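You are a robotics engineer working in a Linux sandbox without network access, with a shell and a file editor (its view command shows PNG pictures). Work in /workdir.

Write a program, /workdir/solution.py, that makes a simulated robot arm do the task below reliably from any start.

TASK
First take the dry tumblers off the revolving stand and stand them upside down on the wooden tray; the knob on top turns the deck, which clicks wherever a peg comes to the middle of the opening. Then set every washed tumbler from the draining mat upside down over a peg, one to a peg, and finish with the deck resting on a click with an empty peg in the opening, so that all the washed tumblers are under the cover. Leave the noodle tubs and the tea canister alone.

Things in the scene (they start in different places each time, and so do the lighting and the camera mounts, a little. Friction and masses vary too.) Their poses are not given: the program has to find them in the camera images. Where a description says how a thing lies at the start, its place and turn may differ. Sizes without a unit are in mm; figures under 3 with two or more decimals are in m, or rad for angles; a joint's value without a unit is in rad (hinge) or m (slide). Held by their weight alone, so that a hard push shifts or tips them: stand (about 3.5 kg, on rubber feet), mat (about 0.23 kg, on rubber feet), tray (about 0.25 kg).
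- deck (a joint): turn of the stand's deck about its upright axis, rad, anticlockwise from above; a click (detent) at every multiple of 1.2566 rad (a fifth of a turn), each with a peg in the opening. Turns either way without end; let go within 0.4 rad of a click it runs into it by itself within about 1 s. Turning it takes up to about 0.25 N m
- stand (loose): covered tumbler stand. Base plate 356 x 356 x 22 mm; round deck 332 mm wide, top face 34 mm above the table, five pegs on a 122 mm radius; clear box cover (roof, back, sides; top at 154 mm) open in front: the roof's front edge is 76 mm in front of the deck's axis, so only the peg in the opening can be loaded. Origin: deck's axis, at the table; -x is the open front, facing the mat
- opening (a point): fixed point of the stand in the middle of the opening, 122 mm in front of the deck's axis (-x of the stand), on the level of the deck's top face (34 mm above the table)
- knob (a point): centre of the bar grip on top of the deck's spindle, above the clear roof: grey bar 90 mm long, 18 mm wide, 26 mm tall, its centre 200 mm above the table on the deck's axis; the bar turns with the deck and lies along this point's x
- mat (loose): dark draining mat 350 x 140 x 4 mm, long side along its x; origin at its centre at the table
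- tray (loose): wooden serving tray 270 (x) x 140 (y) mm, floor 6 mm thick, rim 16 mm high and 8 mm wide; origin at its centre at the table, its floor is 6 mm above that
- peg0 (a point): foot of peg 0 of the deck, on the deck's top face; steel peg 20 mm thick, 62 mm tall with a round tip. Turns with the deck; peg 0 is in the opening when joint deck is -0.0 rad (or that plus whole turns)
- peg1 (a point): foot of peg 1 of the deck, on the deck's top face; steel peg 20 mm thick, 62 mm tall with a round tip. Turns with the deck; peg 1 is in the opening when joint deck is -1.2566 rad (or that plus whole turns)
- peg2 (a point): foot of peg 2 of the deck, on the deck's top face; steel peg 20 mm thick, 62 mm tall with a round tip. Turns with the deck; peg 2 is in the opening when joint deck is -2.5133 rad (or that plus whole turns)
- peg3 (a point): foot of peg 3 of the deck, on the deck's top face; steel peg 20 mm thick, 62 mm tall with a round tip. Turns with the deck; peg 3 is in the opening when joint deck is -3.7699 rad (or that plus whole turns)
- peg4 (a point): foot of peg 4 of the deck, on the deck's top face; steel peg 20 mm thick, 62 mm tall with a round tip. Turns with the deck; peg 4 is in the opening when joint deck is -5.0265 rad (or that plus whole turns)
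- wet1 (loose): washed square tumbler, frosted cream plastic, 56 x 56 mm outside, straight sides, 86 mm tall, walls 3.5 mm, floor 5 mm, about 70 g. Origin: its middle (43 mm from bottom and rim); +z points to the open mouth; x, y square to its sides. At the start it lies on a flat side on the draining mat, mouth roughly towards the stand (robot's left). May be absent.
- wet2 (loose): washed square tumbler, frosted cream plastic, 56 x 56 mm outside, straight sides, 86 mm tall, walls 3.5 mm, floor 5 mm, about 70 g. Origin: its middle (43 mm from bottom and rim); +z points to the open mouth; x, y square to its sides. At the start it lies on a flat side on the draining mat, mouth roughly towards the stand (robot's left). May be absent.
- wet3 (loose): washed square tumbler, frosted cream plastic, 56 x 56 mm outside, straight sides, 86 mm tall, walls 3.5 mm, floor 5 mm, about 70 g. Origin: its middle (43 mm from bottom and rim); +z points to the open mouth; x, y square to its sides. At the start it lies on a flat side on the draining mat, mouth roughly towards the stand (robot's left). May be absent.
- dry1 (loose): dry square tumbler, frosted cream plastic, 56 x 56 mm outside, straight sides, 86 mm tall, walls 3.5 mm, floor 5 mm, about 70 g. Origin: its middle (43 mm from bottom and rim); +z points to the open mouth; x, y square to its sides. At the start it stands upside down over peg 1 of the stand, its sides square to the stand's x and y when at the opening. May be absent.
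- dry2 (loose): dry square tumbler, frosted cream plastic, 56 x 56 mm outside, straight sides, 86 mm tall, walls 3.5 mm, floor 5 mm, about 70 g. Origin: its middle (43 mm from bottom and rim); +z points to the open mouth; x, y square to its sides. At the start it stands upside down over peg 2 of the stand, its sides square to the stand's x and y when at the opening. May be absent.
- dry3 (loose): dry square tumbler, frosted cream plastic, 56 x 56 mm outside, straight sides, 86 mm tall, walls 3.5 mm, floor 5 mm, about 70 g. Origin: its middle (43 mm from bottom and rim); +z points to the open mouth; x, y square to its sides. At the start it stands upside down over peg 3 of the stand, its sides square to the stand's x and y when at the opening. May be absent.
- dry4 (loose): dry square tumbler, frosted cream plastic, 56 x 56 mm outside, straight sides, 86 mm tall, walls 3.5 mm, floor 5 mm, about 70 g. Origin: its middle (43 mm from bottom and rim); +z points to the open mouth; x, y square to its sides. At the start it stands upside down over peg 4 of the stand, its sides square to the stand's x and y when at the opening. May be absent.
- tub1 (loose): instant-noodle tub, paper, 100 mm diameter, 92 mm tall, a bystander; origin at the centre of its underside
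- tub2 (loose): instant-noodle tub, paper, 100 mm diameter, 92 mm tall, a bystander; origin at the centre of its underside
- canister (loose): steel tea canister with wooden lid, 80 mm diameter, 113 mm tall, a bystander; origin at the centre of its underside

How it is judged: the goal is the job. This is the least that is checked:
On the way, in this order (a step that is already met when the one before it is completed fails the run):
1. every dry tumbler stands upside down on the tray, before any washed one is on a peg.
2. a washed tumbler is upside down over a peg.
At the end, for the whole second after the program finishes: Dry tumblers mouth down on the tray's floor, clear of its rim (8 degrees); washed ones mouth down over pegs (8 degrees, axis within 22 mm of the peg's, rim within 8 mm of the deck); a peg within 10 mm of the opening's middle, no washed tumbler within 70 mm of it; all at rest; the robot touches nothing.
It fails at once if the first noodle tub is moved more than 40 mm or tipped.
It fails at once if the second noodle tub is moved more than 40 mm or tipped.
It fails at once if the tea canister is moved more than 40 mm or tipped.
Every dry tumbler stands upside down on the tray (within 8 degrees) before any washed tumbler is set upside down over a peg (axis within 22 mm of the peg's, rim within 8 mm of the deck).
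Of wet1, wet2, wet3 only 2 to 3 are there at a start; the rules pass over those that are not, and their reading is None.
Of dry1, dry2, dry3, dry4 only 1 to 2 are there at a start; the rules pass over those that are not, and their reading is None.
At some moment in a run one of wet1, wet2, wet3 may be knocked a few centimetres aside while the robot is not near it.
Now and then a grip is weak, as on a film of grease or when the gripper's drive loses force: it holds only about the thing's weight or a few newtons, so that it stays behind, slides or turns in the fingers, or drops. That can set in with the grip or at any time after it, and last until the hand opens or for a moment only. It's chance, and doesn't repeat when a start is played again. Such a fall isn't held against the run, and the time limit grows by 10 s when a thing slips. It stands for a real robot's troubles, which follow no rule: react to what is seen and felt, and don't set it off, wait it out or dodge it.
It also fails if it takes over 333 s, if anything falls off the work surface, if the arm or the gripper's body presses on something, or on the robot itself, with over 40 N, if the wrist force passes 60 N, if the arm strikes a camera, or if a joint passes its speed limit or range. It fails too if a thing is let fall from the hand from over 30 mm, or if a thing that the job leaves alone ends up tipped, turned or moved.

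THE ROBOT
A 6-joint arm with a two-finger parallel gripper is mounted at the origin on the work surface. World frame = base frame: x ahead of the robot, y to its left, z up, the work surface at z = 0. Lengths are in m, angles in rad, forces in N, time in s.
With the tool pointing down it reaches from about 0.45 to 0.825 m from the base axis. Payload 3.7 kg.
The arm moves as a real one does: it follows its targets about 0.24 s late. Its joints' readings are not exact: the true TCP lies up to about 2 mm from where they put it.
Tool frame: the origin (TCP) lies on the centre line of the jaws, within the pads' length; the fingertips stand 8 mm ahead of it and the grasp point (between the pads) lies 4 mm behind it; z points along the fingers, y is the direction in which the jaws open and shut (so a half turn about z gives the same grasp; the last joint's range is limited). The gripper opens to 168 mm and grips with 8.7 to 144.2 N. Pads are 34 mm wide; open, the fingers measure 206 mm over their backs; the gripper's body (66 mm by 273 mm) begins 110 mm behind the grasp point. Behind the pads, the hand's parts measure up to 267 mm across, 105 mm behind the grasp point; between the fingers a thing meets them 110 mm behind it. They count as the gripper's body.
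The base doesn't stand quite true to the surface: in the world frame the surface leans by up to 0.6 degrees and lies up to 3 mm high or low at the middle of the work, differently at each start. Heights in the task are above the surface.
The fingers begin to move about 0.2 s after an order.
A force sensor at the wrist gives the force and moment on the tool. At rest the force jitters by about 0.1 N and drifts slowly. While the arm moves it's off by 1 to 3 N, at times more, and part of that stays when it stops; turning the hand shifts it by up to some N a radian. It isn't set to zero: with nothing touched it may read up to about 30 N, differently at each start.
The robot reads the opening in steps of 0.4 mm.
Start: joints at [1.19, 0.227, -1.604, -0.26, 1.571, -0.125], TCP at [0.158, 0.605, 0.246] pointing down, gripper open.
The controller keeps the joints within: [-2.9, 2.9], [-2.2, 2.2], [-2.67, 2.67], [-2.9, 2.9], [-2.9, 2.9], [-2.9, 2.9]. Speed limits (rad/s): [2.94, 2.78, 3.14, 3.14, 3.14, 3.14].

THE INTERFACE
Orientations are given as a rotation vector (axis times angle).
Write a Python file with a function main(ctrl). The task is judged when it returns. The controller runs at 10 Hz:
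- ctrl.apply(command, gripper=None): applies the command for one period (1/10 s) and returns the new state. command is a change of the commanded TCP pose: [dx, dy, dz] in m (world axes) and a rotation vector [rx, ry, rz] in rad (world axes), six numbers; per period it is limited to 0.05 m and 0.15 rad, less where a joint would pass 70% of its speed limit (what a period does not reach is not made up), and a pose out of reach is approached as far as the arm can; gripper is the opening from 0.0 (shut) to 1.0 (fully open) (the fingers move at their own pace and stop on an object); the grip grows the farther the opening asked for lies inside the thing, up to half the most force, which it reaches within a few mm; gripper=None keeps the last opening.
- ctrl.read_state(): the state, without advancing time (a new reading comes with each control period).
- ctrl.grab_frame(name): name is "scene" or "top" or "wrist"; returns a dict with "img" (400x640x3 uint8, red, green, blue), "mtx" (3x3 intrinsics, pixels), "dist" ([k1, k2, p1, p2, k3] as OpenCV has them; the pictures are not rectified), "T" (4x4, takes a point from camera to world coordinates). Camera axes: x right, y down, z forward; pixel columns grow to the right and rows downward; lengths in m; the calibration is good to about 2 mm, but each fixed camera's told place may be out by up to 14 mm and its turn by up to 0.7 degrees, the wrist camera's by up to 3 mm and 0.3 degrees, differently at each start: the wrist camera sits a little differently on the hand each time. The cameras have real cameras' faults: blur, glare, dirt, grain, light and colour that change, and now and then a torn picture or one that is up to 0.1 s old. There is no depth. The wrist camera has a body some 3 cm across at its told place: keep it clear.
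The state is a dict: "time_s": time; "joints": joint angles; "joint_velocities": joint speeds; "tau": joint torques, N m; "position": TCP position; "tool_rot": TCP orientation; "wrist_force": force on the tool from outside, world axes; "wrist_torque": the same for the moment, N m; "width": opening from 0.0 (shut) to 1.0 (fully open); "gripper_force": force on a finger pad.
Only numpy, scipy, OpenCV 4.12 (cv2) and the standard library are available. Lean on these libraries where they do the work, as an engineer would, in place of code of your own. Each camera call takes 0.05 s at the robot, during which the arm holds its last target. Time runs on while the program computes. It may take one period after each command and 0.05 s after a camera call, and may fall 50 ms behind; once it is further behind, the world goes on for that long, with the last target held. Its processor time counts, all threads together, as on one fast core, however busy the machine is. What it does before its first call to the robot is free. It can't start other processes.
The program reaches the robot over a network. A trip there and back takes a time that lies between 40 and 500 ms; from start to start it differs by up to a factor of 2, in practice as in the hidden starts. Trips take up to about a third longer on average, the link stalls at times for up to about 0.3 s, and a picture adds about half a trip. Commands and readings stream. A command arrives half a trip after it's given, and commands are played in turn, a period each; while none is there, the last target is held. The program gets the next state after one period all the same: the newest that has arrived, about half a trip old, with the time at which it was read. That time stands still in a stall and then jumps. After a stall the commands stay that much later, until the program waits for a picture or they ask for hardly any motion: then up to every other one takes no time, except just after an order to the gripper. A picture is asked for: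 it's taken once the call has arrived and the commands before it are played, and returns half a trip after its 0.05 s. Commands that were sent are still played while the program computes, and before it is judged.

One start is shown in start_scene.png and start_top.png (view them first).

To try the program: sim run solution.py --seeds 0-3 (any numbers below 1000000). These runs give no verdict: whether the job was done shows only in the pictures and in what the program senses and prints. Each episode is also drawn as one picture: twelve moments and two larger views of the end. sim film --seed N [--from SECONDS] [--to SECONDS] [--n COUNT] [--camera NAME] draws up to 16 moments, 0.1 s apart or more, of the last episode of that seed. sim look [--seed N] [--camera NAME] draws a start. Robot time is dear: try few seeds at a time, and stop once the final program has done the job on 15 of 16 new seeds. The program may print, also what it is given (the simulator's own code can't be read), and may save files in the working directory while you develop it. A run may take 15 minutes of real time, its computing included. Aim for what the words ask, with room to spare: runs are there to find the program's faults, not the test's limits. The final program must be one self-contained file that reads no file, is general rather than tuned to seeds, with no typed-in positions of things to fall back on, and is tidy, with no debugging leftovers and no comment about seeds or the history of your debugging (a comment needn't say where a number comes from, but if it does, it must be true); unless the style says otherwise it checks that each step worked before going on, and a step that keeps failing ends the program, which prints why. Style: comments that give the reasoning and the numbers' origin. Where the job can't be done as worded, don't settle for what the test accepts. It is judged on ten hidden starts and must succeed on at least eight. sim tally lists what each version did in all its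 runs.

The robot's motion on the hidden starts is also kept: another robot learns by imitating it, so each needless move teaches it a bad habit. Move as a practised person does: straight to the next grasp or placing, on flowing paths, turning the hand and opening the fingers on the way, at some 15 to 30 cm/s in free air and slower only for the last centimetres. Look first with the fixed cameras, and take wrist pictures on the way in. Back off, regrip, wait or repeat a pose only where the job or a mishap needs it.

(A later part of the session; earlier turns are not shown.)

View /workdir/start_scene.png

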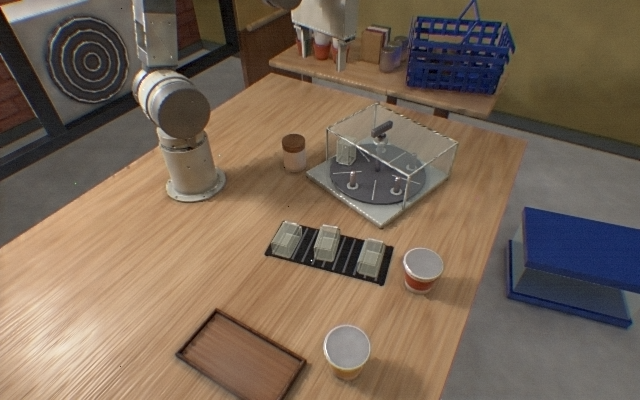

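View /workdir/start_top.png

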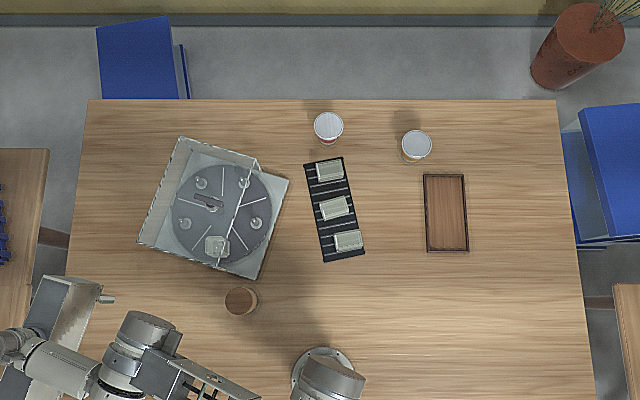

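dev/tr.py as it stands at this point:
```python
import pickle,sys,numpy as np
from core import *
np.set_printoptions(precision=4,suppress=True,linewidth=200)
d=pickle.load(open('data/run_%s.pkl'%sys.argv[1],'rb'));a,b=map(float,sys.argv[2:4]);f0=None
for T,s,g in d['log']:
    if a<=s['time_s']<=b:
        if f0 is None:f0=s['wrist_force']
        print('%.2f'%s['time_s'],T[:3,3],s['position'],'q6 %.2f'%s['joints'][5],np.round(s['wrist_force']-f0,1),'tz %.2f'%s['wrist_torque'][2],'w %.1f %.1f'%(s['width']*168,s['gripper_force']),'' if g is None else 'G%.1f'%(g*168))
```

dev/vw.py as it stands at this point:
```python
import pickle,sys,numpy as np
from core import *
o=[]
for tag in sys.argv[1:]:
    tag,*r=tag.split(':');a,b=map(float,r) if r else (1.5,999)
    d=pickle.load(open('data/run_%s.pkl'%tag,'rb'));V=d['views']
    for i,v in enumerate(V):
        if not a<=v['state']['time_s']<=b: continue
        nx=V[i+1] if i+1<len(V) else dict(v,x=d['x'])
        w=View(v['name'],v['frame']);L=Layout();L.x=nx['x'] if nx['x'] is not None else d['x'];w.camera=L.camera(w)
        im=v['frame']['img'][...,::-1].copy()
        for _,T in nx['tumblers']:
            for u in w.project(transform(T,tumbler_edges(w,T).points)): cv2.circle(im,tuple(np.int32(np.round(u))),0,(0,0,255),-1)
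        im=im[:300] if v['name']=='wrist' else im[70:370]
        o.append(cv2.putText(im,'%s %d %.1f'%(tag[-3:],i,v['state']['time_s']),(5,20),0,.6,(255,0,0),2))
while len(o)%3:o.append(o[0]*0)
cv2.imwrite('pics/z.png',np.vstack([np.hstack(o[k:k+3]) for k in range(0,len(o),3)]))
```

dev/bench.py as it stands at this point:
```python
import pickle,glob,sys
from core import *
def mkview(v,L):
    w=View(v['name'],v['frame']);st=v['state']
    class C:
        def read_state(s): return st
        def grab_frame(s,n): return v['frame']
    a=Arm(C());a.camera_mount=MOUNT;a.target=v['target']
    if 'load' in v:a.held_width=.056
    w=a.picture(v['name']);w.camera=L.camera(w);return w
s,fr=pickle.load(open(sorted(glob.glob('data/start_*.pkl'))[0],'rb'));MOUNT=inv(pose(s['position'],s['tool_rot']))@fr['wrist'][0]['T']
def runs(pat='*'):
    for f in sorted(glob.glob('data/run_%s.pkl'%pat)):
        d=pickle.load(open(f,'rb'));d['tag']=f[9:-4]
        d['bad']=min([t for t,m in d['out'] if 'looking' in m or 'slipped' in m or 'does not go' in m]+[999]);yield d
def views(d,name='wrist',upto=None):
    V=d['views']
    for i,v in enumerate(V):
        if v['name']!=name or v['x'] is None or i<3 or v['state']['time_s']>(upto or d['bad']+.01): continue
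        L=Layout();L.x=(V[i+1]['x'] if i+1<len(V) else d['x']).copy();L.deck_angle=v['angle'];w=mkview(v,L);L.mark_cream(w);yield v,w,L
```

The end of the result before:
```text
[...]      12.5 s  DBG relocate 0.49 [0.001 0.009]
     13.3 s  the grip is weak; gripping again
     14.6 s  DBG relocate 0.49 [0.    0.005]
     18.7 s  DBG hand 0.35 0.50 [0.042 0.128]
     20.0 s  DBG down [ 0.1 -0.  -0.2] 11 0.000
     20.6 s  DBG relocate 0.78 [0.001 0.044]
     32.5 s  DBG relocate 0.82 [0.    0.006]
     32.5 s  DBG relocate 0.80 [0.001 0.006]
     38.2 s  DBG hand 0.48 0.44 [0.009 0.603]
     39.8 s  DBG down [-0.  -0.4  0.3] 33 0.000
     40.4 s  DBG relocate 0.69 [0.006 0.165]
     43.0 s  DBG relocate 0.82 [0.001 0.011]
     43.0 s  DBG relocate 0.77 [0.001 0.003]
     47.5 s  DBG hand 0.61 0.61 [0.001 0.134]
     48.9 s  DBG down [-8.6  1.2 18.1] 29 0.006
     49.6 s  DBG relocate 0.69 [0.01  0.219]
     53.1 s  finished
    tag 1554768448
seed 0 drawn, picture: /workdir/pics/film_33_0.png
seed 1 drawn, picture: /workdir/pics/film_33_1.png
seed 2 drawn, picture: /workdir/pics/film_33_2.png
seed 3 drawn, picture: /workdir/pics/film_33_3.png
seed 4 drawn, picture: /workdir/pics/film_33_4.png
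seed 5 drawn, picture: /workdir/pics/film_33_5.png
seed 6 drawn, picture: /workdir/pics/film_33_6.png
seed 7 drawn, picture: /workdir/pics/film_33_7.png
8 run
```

```bash
cd /workdir; python3 dev/tr.py 1554768448 10.4 15.4 | cut -c1-6,60-; python3 dev/tr.py 1545426305 44.5 46.3; python3 dev/tr.py 1553011664 32.6 33.6;  python3 dev/vw.py 1553011664:19:40 1545426305:34:52
```

View /workdir/pics/z.png

```text
10.46 8 [0. 0. 0.] tz 0.00 w 69.2 0.0 
10.56 8 [-0.3 -0.6  3.9] tz 0.01 w 57.2 69.6 
10.66 8 [-0.9 -1.2  6.2] tz 0.04 w 57.2 69.6 
10.76 8 [-0.2 -0.   1.9] tz 0.00 w 55.8 30.4 
10.87 8 [0.5 0.1 0.9] tz -0.00 w 56.1 3.1 
10.96 8 [-0.   0.3 -1.9] tz -0.01 w 56.1 2.9 
11.06 8 [-0.4  0.5 -0.6] tz 0.00 w 56.1 2.9 
11.16 8 [-0.1  0.1  0.6] tz 0.01 w 56.1 2.9 
11.26 8 [ 0.1 -0.2  1.1] tz 0.00 w 56.1 2.9 
11.36 8 [-0.   0.2  0.8] tz 0.01 w 56.1 2.9 
11.37 8 [0.  0.2 0.3] tz -0.01 w 56.1 2.9 
11.37 8 [0.  0.2 0.3] tz -0.01 w 56.1 2.9 G86.0
11.66 8 [-0.  -0.   0.2] tz -0.00 w 56.1 2.9 
11.77 8 [-0.1 -0.5 -0.1] tz 0.01 w 56.1 2.9 
11.86 8 [-0.2 -0.1  0.3] tz 0.01 w 56.1 2.9 
11.93 8 [ 0.1 -0.1  0.4] tz 0.01 w 56.1 2.9 
12.06 8 [-0.1  0.1 -0.1] tz 0.01 w 65.7 0.0 
12.16 8 [ 0.2 -0.   0. ] tz -0.00 w 80.5 0.0 
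12.62 8 [-0.1  0.1  0. ] tz 0.00 w 86.1 0.0 G44.0
12.72 8 [0.  0.  0.1] tz 0.01 w 86.1 0.0 
12.82 8 [-0.1 -0.1  0. ] tz -0.01 w 82.6 0.0 
12.93 8 [ 0.1 -0.1 -0.1] tz 0.00 w 69.2 0.0 
13.03 8 [-0.1 -0.1  0.4] tz 0.00 w 55.8 72.1 
13.12 8 [ 0.  -0.1  0.1] tz 0.01 w 55.8 72.1 
13.22 8 [ 0.2 -0.   1.1] tz 0.01 w 55.8 40.5 
13.32 8 [ 0.8 -0.   0.3] tz -0.00 w 56.1 3.7 
13.43 8 [-0.2 -0.5 -1.8] tz 0.00 w 56.1 3.4 
13.53 8 [-0.6 -0.3 -0.8] tz 0.00 w 56.1 3.4 
13.62 8 [0.1 0.2 0.7] tz -0.01 w 56.1 3.4 
13.72 8 [-0.2 -0.3  0.4] tz 0.00 w 56.1 3.4 
13.82 8 [-0.   0.   0.7] tz 0.01 w 56.1 3.4 
13.93 8 [ 0.   0.1 -0.3] tz 0.01 w 56.1 3.4 
14.03 8 [-0.2  0.2 -0.2] tz 0.01 w 56.1 3.4 G86.0
14.12 8 [-0.1  0.1  0. ] tz 0.00 w 56.1 3.4 
14.22 8 [-0.5 -0.  -0.1] tz -0.00 w 58.6 0.0 
14.32 8 [-0.4 -0.1  0.1] tz 0.01 w 71.7 0.0 
14.43 8 [-0.2 -0.1  0. ] tz 0.01 w 83.7 0.0 
14.67 8 [-0.3 -0.1 -0.1] tz 0.01 w 86.1 0.0 G44.0
14.76 8 [-0.2 -0.1 -0.2] tz 0.01 w 86.1 0.0 
14.86 8 [-0.1 -0.2  0. ] tz -0.00 w 82.6 0.0 
14.96 8 [-0.  -0.3 -0.2] tz 0.01 w 69.2 0.0 
15.06 8 [-0.1 -0.1  0.1] tz 0.00 w 55.8 72.1 
15.15 8 [-0.2  0.  -0.2] tz 0.00 w 55.8 72.1 
15.22 8 [-0.  -0.2 -0.1] tz 0.01 w 55.8 72.1 
15.36 8 [ 0.3  0.  -0.1] tz 0.00 w 55.8 72.1 
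44.67 [ 0.6953 -0.139   0.0931] [ 0.6955 -0.1383  0.0943] q6 -2.38 [0. 0. 0.] tz 0.13 w 56.1 71.0 G55.7
44.77 [ 0.6953 -0.139   0.0931] [ 0.6955 -0.1385  0.094 ] q6 -2.38 [-0.1 -0.1  0. ] tz 0.11 w 56.1 71.0 
44.88 [ 0.6953 -0.139   0.0909] [ 0.6954 -0.1385  0.0937] q6 -2.38 [-0.3 -0.   0.1] tz 0.12 w 56.1 71.0 
44.98 [ 0.6953 -0.139   0.0859] [ 0.6957 -0.1388  0.0929] q6 -2.38 [-0.3 -0.1  0.5] tz 0.11 w 56.5 35.4 
45.07 [ 0.6953 -0.139   0.0779] [ 0.6961 -0.139   0.0902] q6 -2.38 [-0.6  0.1  0.8] tz 0.10 w 56.5 35.1 
45.17 [ 0.6953 -0.139   0.0681] [ 0.6959 -0.1389  0.0843] q6 -2.38 [-0.2  0.2  0.1] tz 0.12 w 56.5 35.1 
45.27 [ 0.6953 -0.139   0.0582] [ 0.6957 -0.1387  0.0761] q6 -2.38 [-0.3  0.2  0.3] tz 0.12 w 56.5 35.1 
45.37 [ 0.6953 -0.139   0.0502] [ 0.6954 -0.1385  0.0668] q6 -2.38 [-0.2  0.1  0.6] tz 0.12 w 56.5 35.1 
45.47 [ 0.6953 -0.139   0.0444] [ 0.6952 -0.1384  0.058 ] q6 -2.38 [-0.9  0.2 -0.4] tz 0.13 w 56.5 35.1 
45.57 [ 0.6953 -0.139   0.0414] [ 0.6952 -0.1384  0.0509] q6 -2.38 [ 0.1 -0.2 -1.1] tz 0.13 w 56.5 35.1 
45.67 [ 0.6953 -0.139   0.0394] [ 0.6952 -0.1385  0.0457] q6 -2.38 [-0.5 -0.6 -0.3] tz 0.12 w 56.5 35.1 
45.77 [ 0.6953 -0.139   0.0383] [ 0.696  -0.1385  0.0442] q6 -2.38 [-17.4   2.3  31.6] tz 3.94 w 56.5 35.5 
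45.87 [ 0.6953 -0.139   0.0381] [ 0.6969 -0.1388  0.0441] q6 -2.38 [-21.7   2.1  41.1] tz 4.94 w 56.5 35.1 
45.97 [ 0.696  -0.1385  0.0442] [ 0.6973 -0.1388  0.0441] q6 -2.38 [-22.4   1.7  43.6] tz 5.24 w 56.5 36.0 G86.0
46.08 [ 0.696  -0.1385  0.0442] [ 0.6978 -0.1388  0.0445] q6 -2.37 [-2.7  1.1 15.5] tz 0.75 w 56.5 36.2 
46.17 [ 0.696  -0.1385  0.0442] [ 0.6974 -0.1389  0.0444] q6 -2.36 [-1.2 -0.1  0.9] tz 0.16 w 58.9 0.0 
46.27 [ 0.696  -0.1385  0.0442] [ 0.6963 -0.1387  0.0437] q6 -2.35 [-0.7 -0.1  0.9] tz 0.14 w 73.4 0.0 
32.67 [ 0.6579 -0.0614  0.1455] [ 0.6742 -0.0858  0.1014] q6 -1.95 [0. 0. 0.] tz 0.15 w 55.8 72.1 
32.77 [ 0.6512 -0.0509  0.1595] [ 0.6685 -0.0766  0.1212] q6 -1.83 [-1.2 -0.1 -0.4] tz 0.13 w 55.8 72.1 
32.87 [ 0.6445 -0.0404  0.1701] [ 0.6631 -0.0678  0.1373] q6 -1.71 [-0.9  1.1  0.9] tz 0.11 w 55.8 72.1 
32.96 [ 0.6379 -0.03    0.1781] [ 0.6573 -0.0585  0.1516] q6 -1.58 [-0.6  0.3  0.9] tz 0.09 w 55.8 72.1 
33.07 [ 0.6314 -0.0197  0.1842] [ 0.6501 -0.0472  0.1652] q6 -1.43 [-0.2 -0.2  2.6] tz 0.03 w 56.1 9.7 
33.16 [ 0.6249 -0.0096  0.1889] [ 0.6436 -0.0374  0.1739] q6 -1.29 [-1.7 -0.3  2.1] tz 0.04 w 56.1 5.0 
33.27 [ 0.6237 -0.0077  0.1887] [ 0.6364 -0.0262  0.182 ] q6 -1.13 [-0.8  0.4  1.9] tz 0.01 w 56.1 5.0 
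33.38 [ 0.621  -0.0034  0.1881] [ 0.6303 -0.0166  0.188 ] q6 -1.00 [-2.4  0.2  0.9] tz 0.02 w 56.1 5.0 
33.47 [0.6167 0.0034 0.1873] [ 0.627  -0.0112  0.1904] q6 -0.92 [-1.1 -0.2  1.3] tz -0.04 w 56.1 5.0 
33.57 [0.6108 0.0127 0.1861] [ 0.6235 -0.0061  0.1903] q6 -0.85 [-1.  -0.2  0.9] tz -0.08 w 56.1 5.0
```

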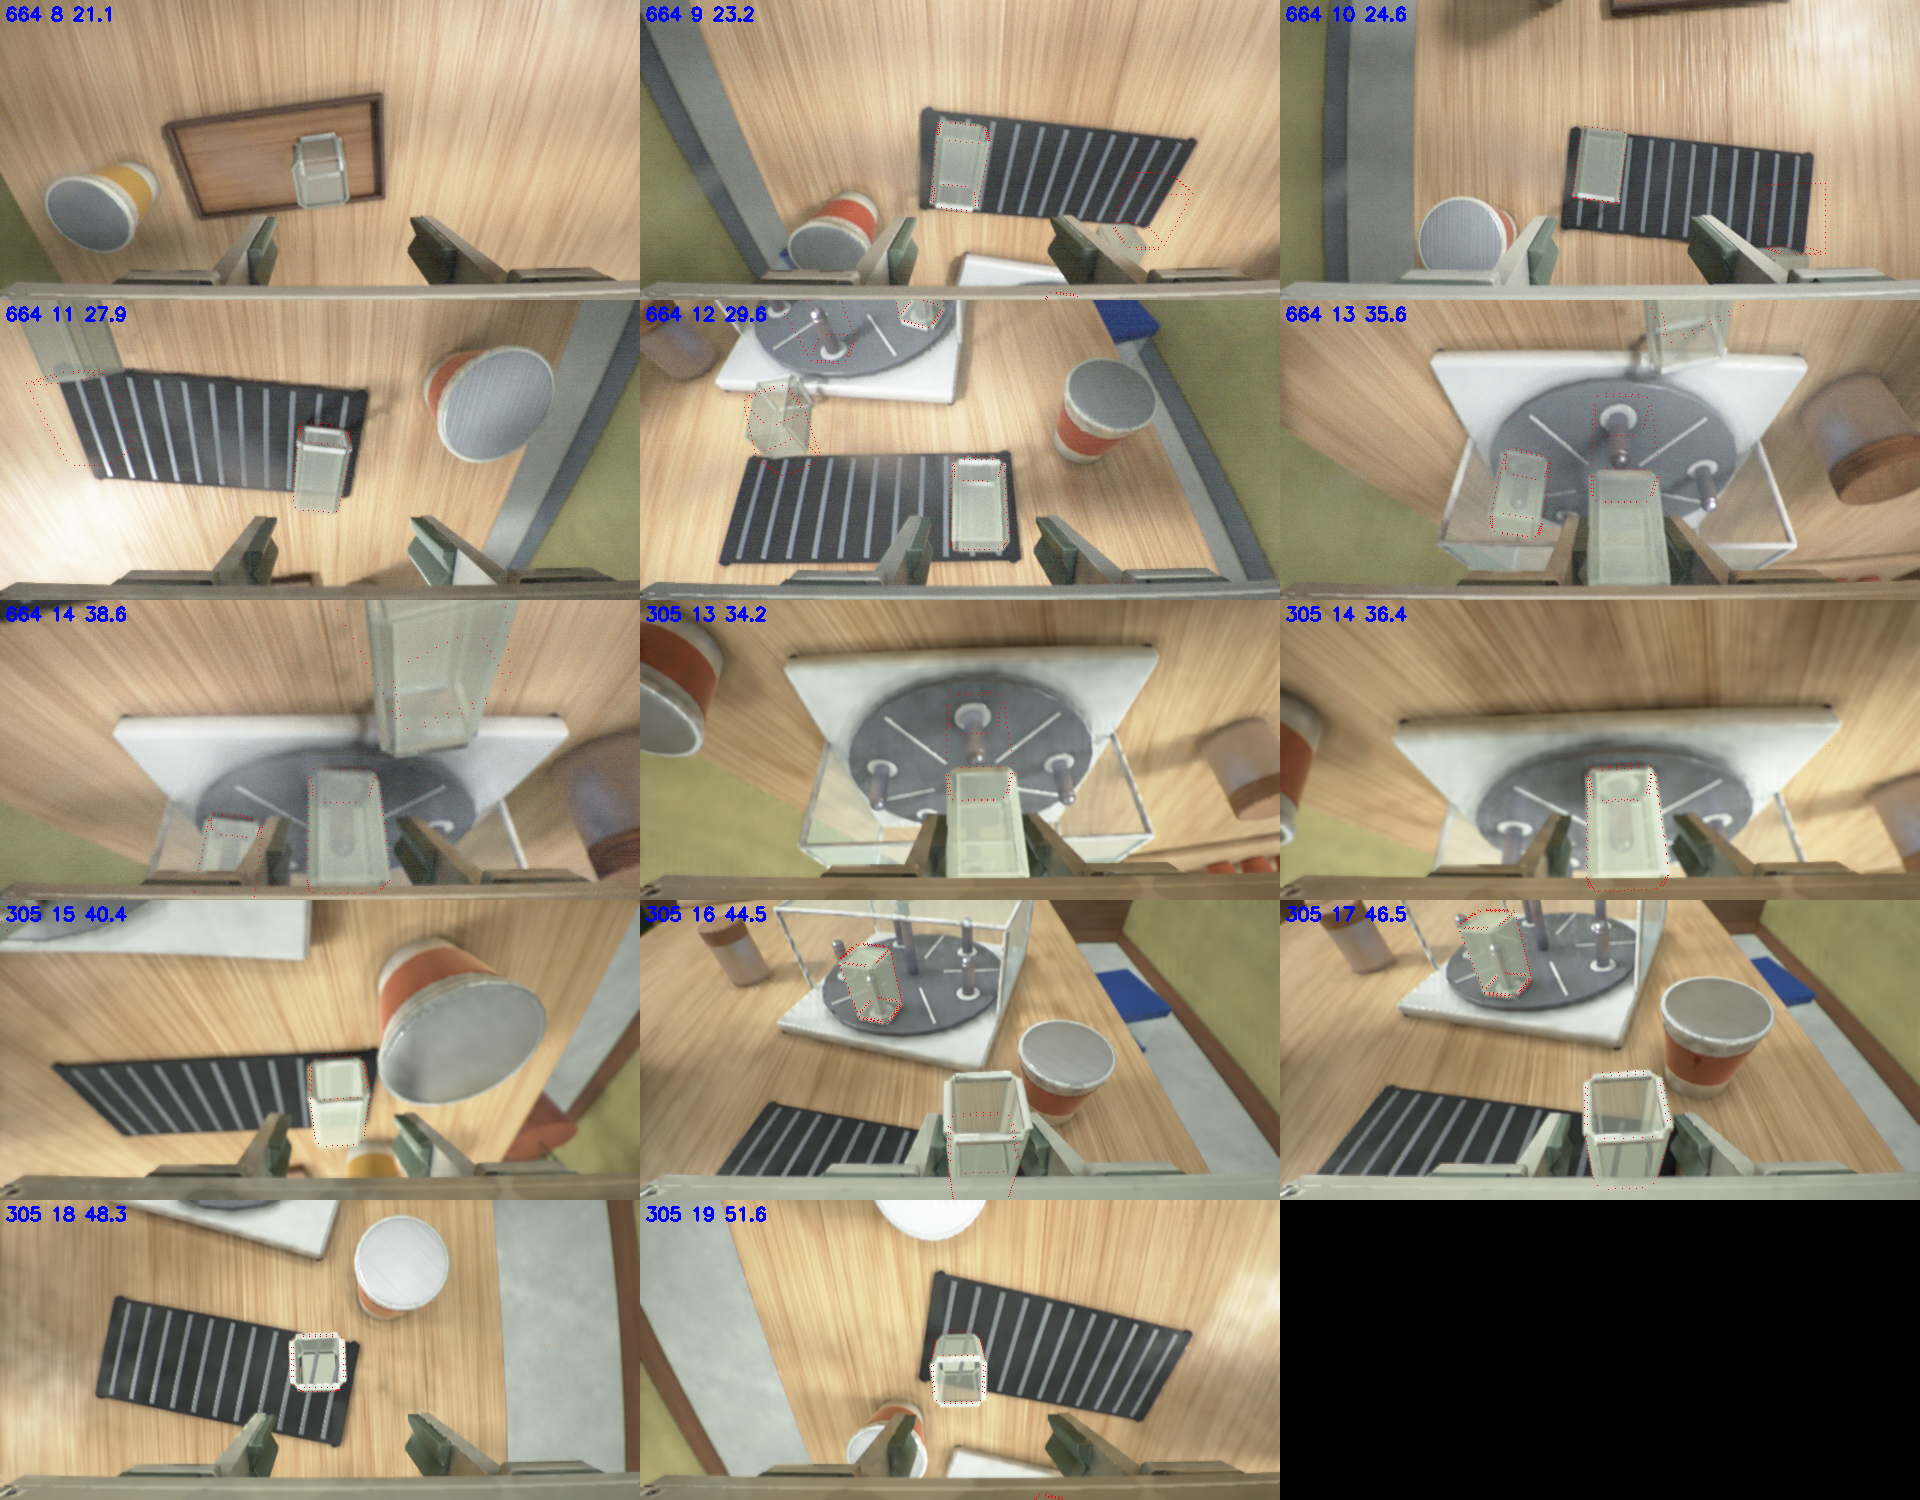

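```bash
cd /workdir; sim film --seed 6 --from 6 --to 22 --n 12 --camera top; python3 dev/vw.py 1501404441:38:52 1547826497:37.5:52 1554768448:42.5:55
```

View /workdir/pics/z.png

```text
picture: /workdir/pics/part_0_6.png
```

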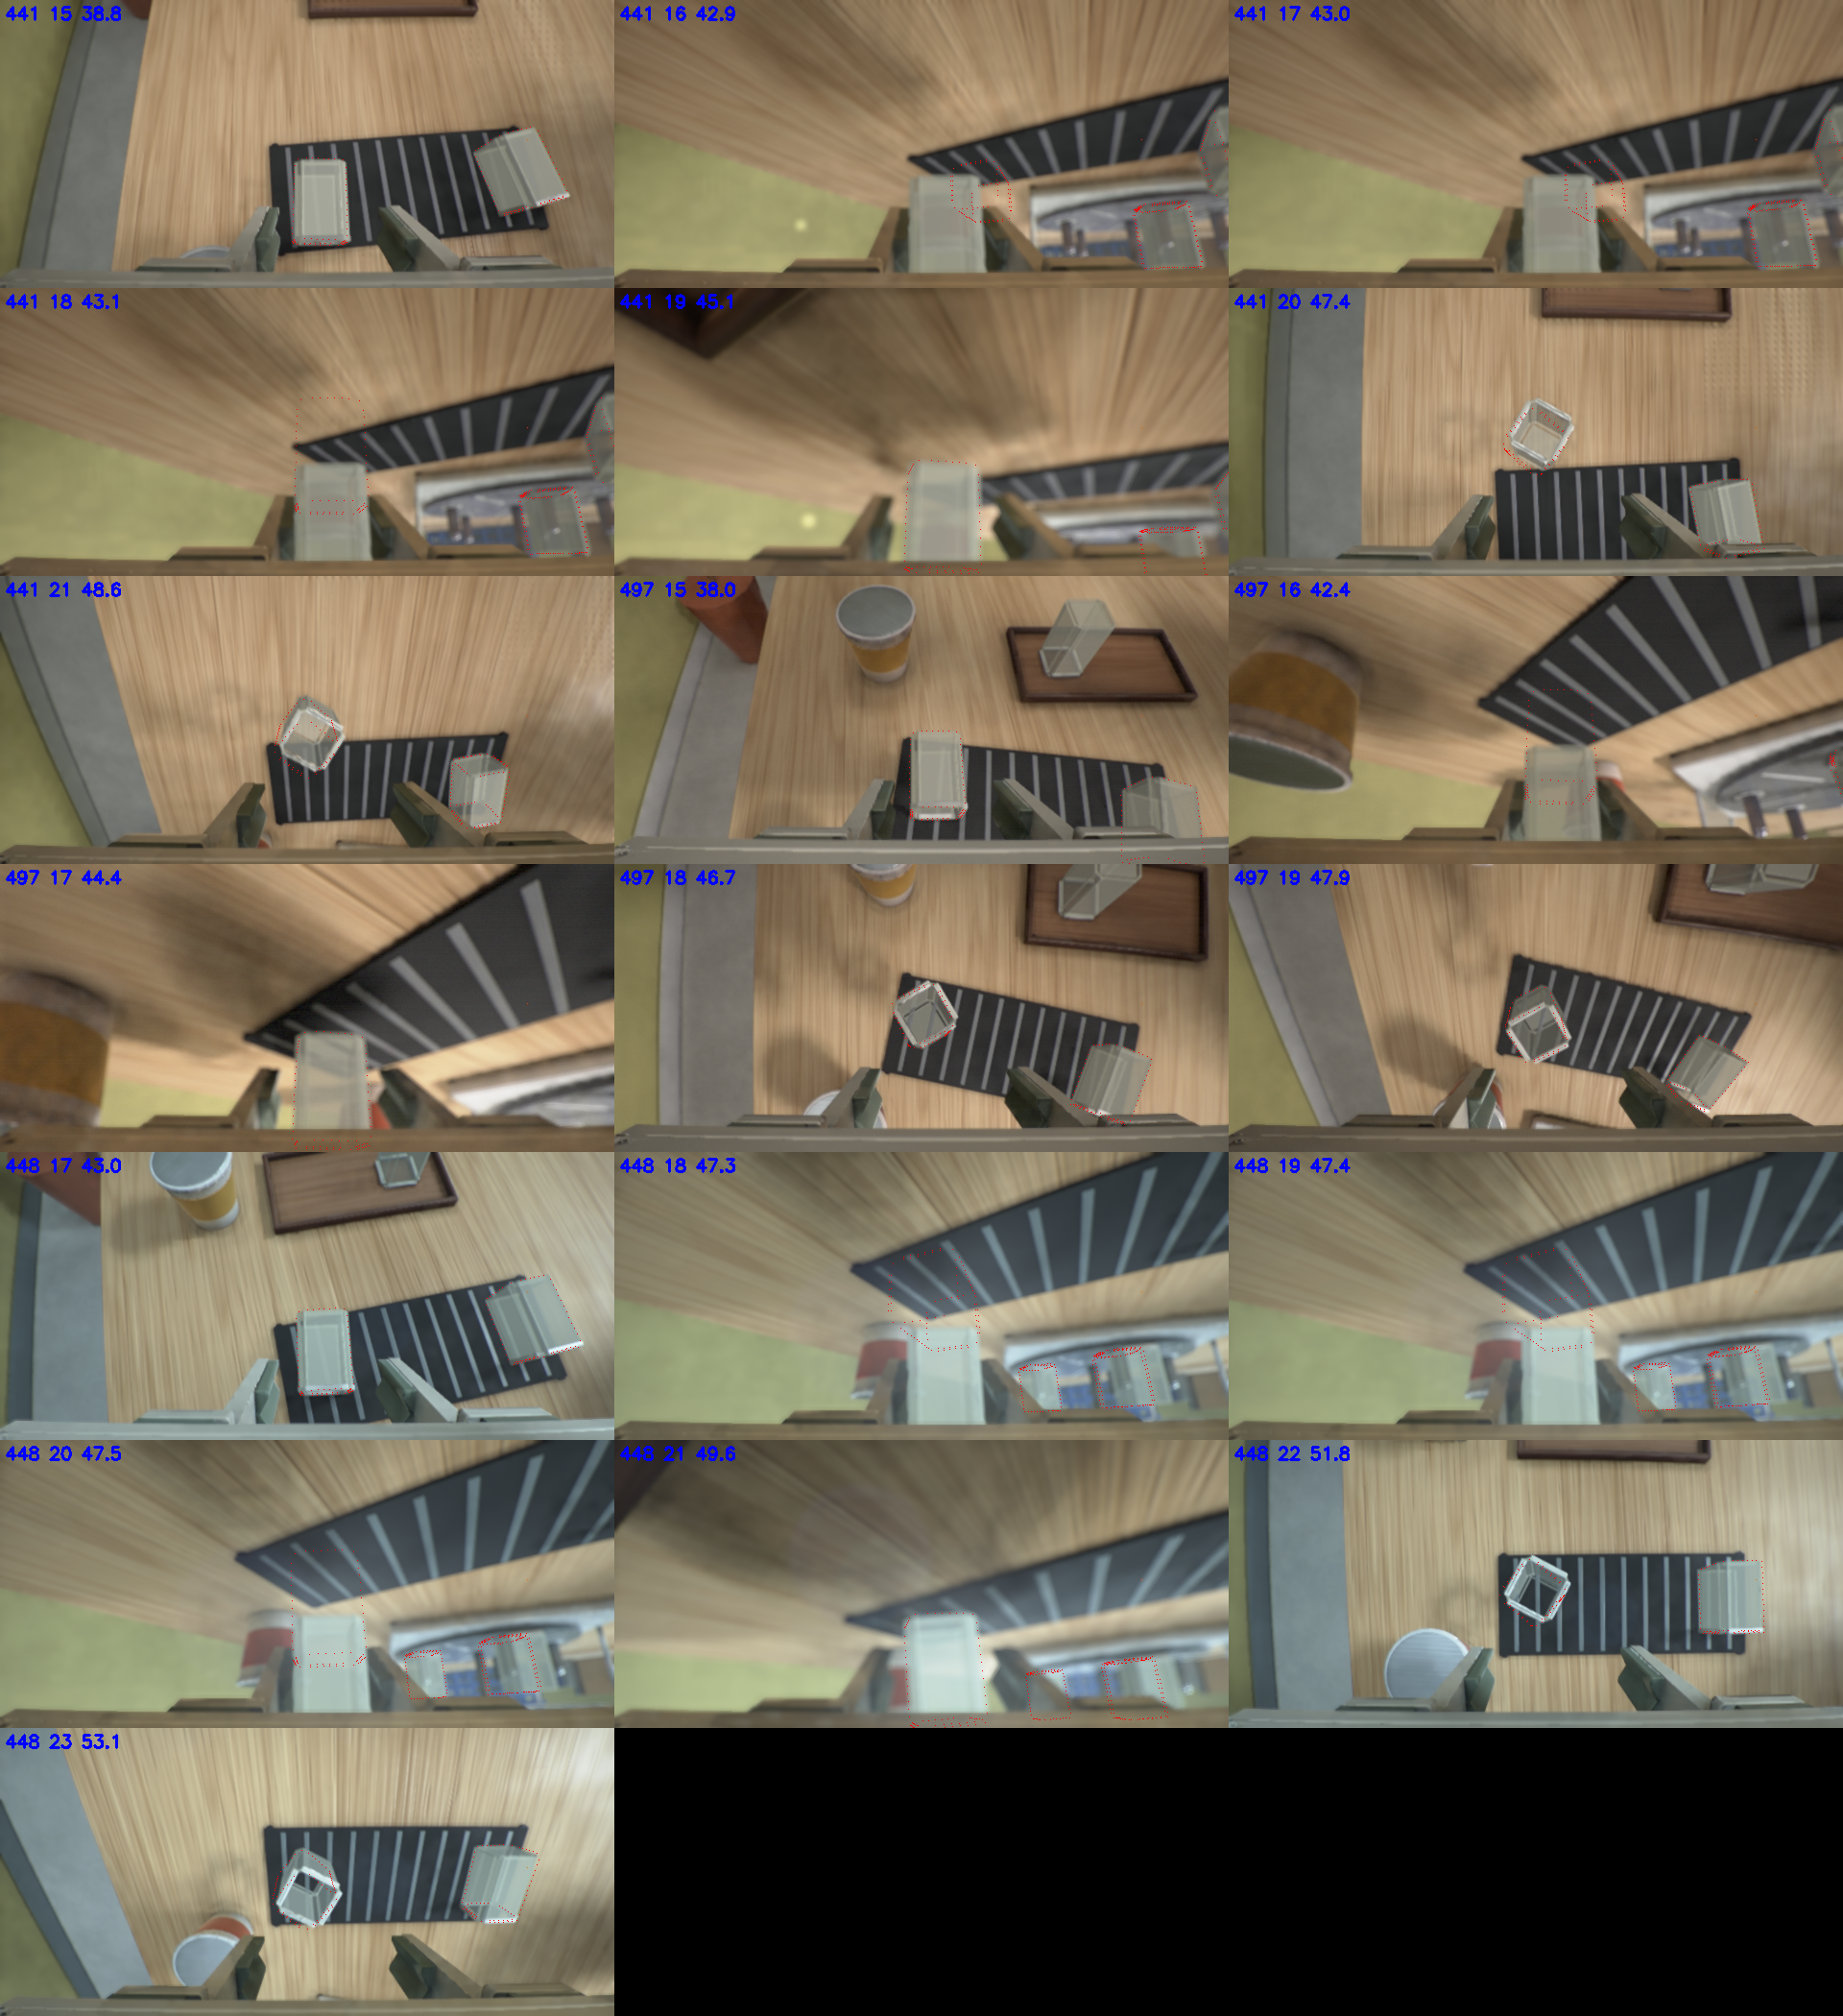

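```bash
cd /workdir; cat > dev/b2.py <<'E'
from bench import *
for d in runs():
    r=[]
    for t,m in d['out']:
        if 'DBG down' in m:
            S=[s for _,s,_ in d['log'] if t-.9<s['time_s']<t+.6];F=np.array([s['wrist_force'][2] for s in S]);r.append('%.0f'%(F-np.median(F[:4])).max())
    print(d['tag'],r,np.round(d['x'][12:18]*1e3,1),np.round(d['x'][24:27]*1e3,1))
E
python3 dev/b2.py; python3 dev/tr.py 1547826497 38.7 40.2;  python3 dev/tr.py 1547826497 43 44.4
```

View /workdir/pics/part_0_6.png

```text
1501317468 ['12', '1'] [ 1.4 -0.9 -1.   2.  -3.5  0.8] [-1.7 11.3 -0.1]
1501404441 ['11', '1', '16'] [0.7 1.1 0.4 2.7 0.5 2.1] [-2.6  8.3 -8.4]
1501422368 ['8', '3', '15'] [-0.3 -0.7  0.   1.9  0.9  4. ] [ 1.3 10.4 -3.4]
1501456465 ['0', '1', '2'] [ 2.8  0.9 -0.4  5.8  0.2  2.8] [-1.2  7.9  3.3]
1545426305 ['29', '0', '43'] [ 1.4  2.1 -1.5  3.4 -1.7  5.1] [1.3 6.5 0.7]
1547826497 ['3', '1', '14'] [ 0.2  3.2 -0.4  1.9 -0.9  0.9] [-2.4 13.5 -6.2]
1553011664 ['13', '0'] [-0.2 -0.1  1.3  0.5  0.7  2.2] [ 1.6  4.4 -0.5]
1554768448 ['6', '1', '17'] [ 1.6  1.   0.2  3.7 -1.4  4. ] [-0.1 12.4 -5.6]
38.75 [ 0.7022 -0.1288  0.0717] [ 0.704  -0.1188  0.0847] q6 1.66 [0. 0. 0.] tz -0.18 w 86.1 0.0 
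38.86 [ 0.7016 -0.1368  0.0614] [ 0.7033 -0.1248  0.077 ] q6 1.65 [-0.4 -0.3 -0.3] tz -0.17 w 86.1 0.0 
38.95 [ 0.7009 -0.1448  0.051 ] [ 0.7027 -0.1309  0.069 ] q6 1.63 [ 0.1  0.2 -0.2] tz -0.17 w 86.1 0.0 
39.06 [ 0.7003 -0.1523  0.0411] [ 0.7018 -0.1387  0.0584] q6 1.61 [ 0.7 -0.1 -0.4] tz -0.17 w 86.1 0.0 
39.16 [ 0.6998 -0.1581  0.0335] [ 0.701  -0.146   0.0488] q6 1.60 [ 0.1 -1.1  0.2] tz -0.18 w 86.1 0.0 
39.26 [ 0.6995 -0.1621  0.0283] [ 0.7002 -0.1525  0.04  ] q6 1.58 [ 1.1 -0.8 -0.2] tz -0.17 w 86.1 0.0 
39.36 [ 0.6993 -0.1644  0.0253] [ 0.6995 -0.1577  0.0331] q6 1.57 [ 0.5 -0.2 -0.9] tz -0.18 w 86.1 0.0 
39.46 [ 0.6993 -0.1649  0.0246] [ 0.6993 -0.1612  0.0287] q6 1.57 [ 0.1 -1.2 -0.6] tz -0.17 w 86.1 0.0 G44.0
39.56 [ 0.6993 -0.1649  0.0246] [ 0.6994 -0.1631  0.0266] q6 1.56 [ 0.5 -0.3 -0.2] tz -0.18 w 86.1 0.0 
39.65 [ 0.6993 -0.1649  0.0246] [ 0.6996 -0.1638  0.0261] q6 1.56 [ 0.5 -0.1 -0.5] tz -0.18 w 83.3 0.0 
39.75 [ 0.6993 -0.1649  0.0246] [ 0.6998 -0.1642  0.0259] q6 1.56 [ 0.3 -0.2 -0.4] tz -0.17 w 70.2 0.0 
39.85 [ 0.6993 -0.1649  0.0246] [ 0.6998 -0.1644  0.0257] q6 1.56 [ 0.8 -0.5  1.4] tz -0.21 w 55.8 72.1 
39.96 [ 0.6993 -0.1649  0.0246] [ 0.6998 -0.1645  0.0257] q6 1.56 [-2.1  2.8  5.2] tz -0.68 w 55.8 72.1 
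40.06 [ 0.6993 -0.1649  0.0246] [ 0.6999 -0.1645  0.0257] q6 1.56 [-2.7  3.3  6.4] tz -0.78 w 55.8 72.1 
40.16 [ 0.6993 -0.1649  0.0279] [ 0.6999 -0.1645  0.0257] q6 1.56 [-2.4  3.2  5.9] tz -0.75 w 55.8 72.1 
43.07 [ 0.7016 -0.1547  0.064 ] [ 0.702  -0.1547  0.0792] q6 2.15 [0. 0. 0.] tz -0.50 w 56.1 11.4 
43.17 [ 0.7016 -0.1547  0.054 ] [ 0.7018 -0.1547  0.0699] q6 2.15 [-0.6 -1.1 -0.3] tz -0.50 w 56.1 11.4 
43.27 [ 0.7016 -0.1547  0.046 ] [ 0.7016 -0.1545  0.061 ] q6 2.15 [-0.2 -0.7 -0.7] tz -0.49 w 56.1 11.4 
43.38 [ 0.7016 -0.1547  0.0403] [ 0.7014 -0.1543  0.0514] q6 2.15 [-0.  -0.4 -1.2] tz -0.50 w 56.1 11.4 
43.48 [ 0.7016 -0.1547  0.0372] [ 0.7013 -0.1543  0.0446] q6 2.15 [-0.4 -0.4 -0.9] tz -0.50 w 56.1 11.4 
43.58 [ 0.7016 -0.1547  0.0352] [ 0.7014 -0.1544  0.0403] q6 2.15 [-0.4 -0.6 -0.8] tz -0.48 w 56.1 11.4 
43.67 [ 0.7016 -0.1547  0.0342] [ 0.702  -0.1543  0.0389] q6 2.15 [-4.9 -1.4  8.3] tz 0.03 w 56.1 11.6 
43.77 [ 0.7016 -0.1547  0.034 ] [ 0.7025 -0.1542  0.0388] q6 2.15 [-8.1 -1.5 14.1] tz 0.27 w 56.1 12.1 
43.88 [ 0.702  -0.1543  0.0389] [ 0.7027 -0.1541  0.0388] q6 2.15 [-5.4  0.4 11.6] tz 0.16 w 56.1 12.3 G86.0
43.97 [ 0.702  -0.1543  0.0389] [ 0.7027 -0.1544  0.039 ] q6 2.15 [0.1 1.3 2.5] tz -0.20 w 56.1 11.9 
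44.08 [ 0.702  -0.1543  0.0389] [ 0.7024 -0.1554  0.039 ] q6 2.14 [-0.3 -1.1  0.2] tz -0.53 w 60.4 0.0 
44.17 [ 0.702  -0.1543  0.0389] [ 0.7023 -0.1552  0.0393] q6 2.14 [-0.4 -1.   0.4] tz -0.52 w 72.7 0.0 
44.27 [ 0.702  -0.1543  0.0389] [ 0.7021 -0.1547  0.0391] q6 2.13 [-0.2 -0.9  0.4] tz -0.51 w 84.4 0.0
```

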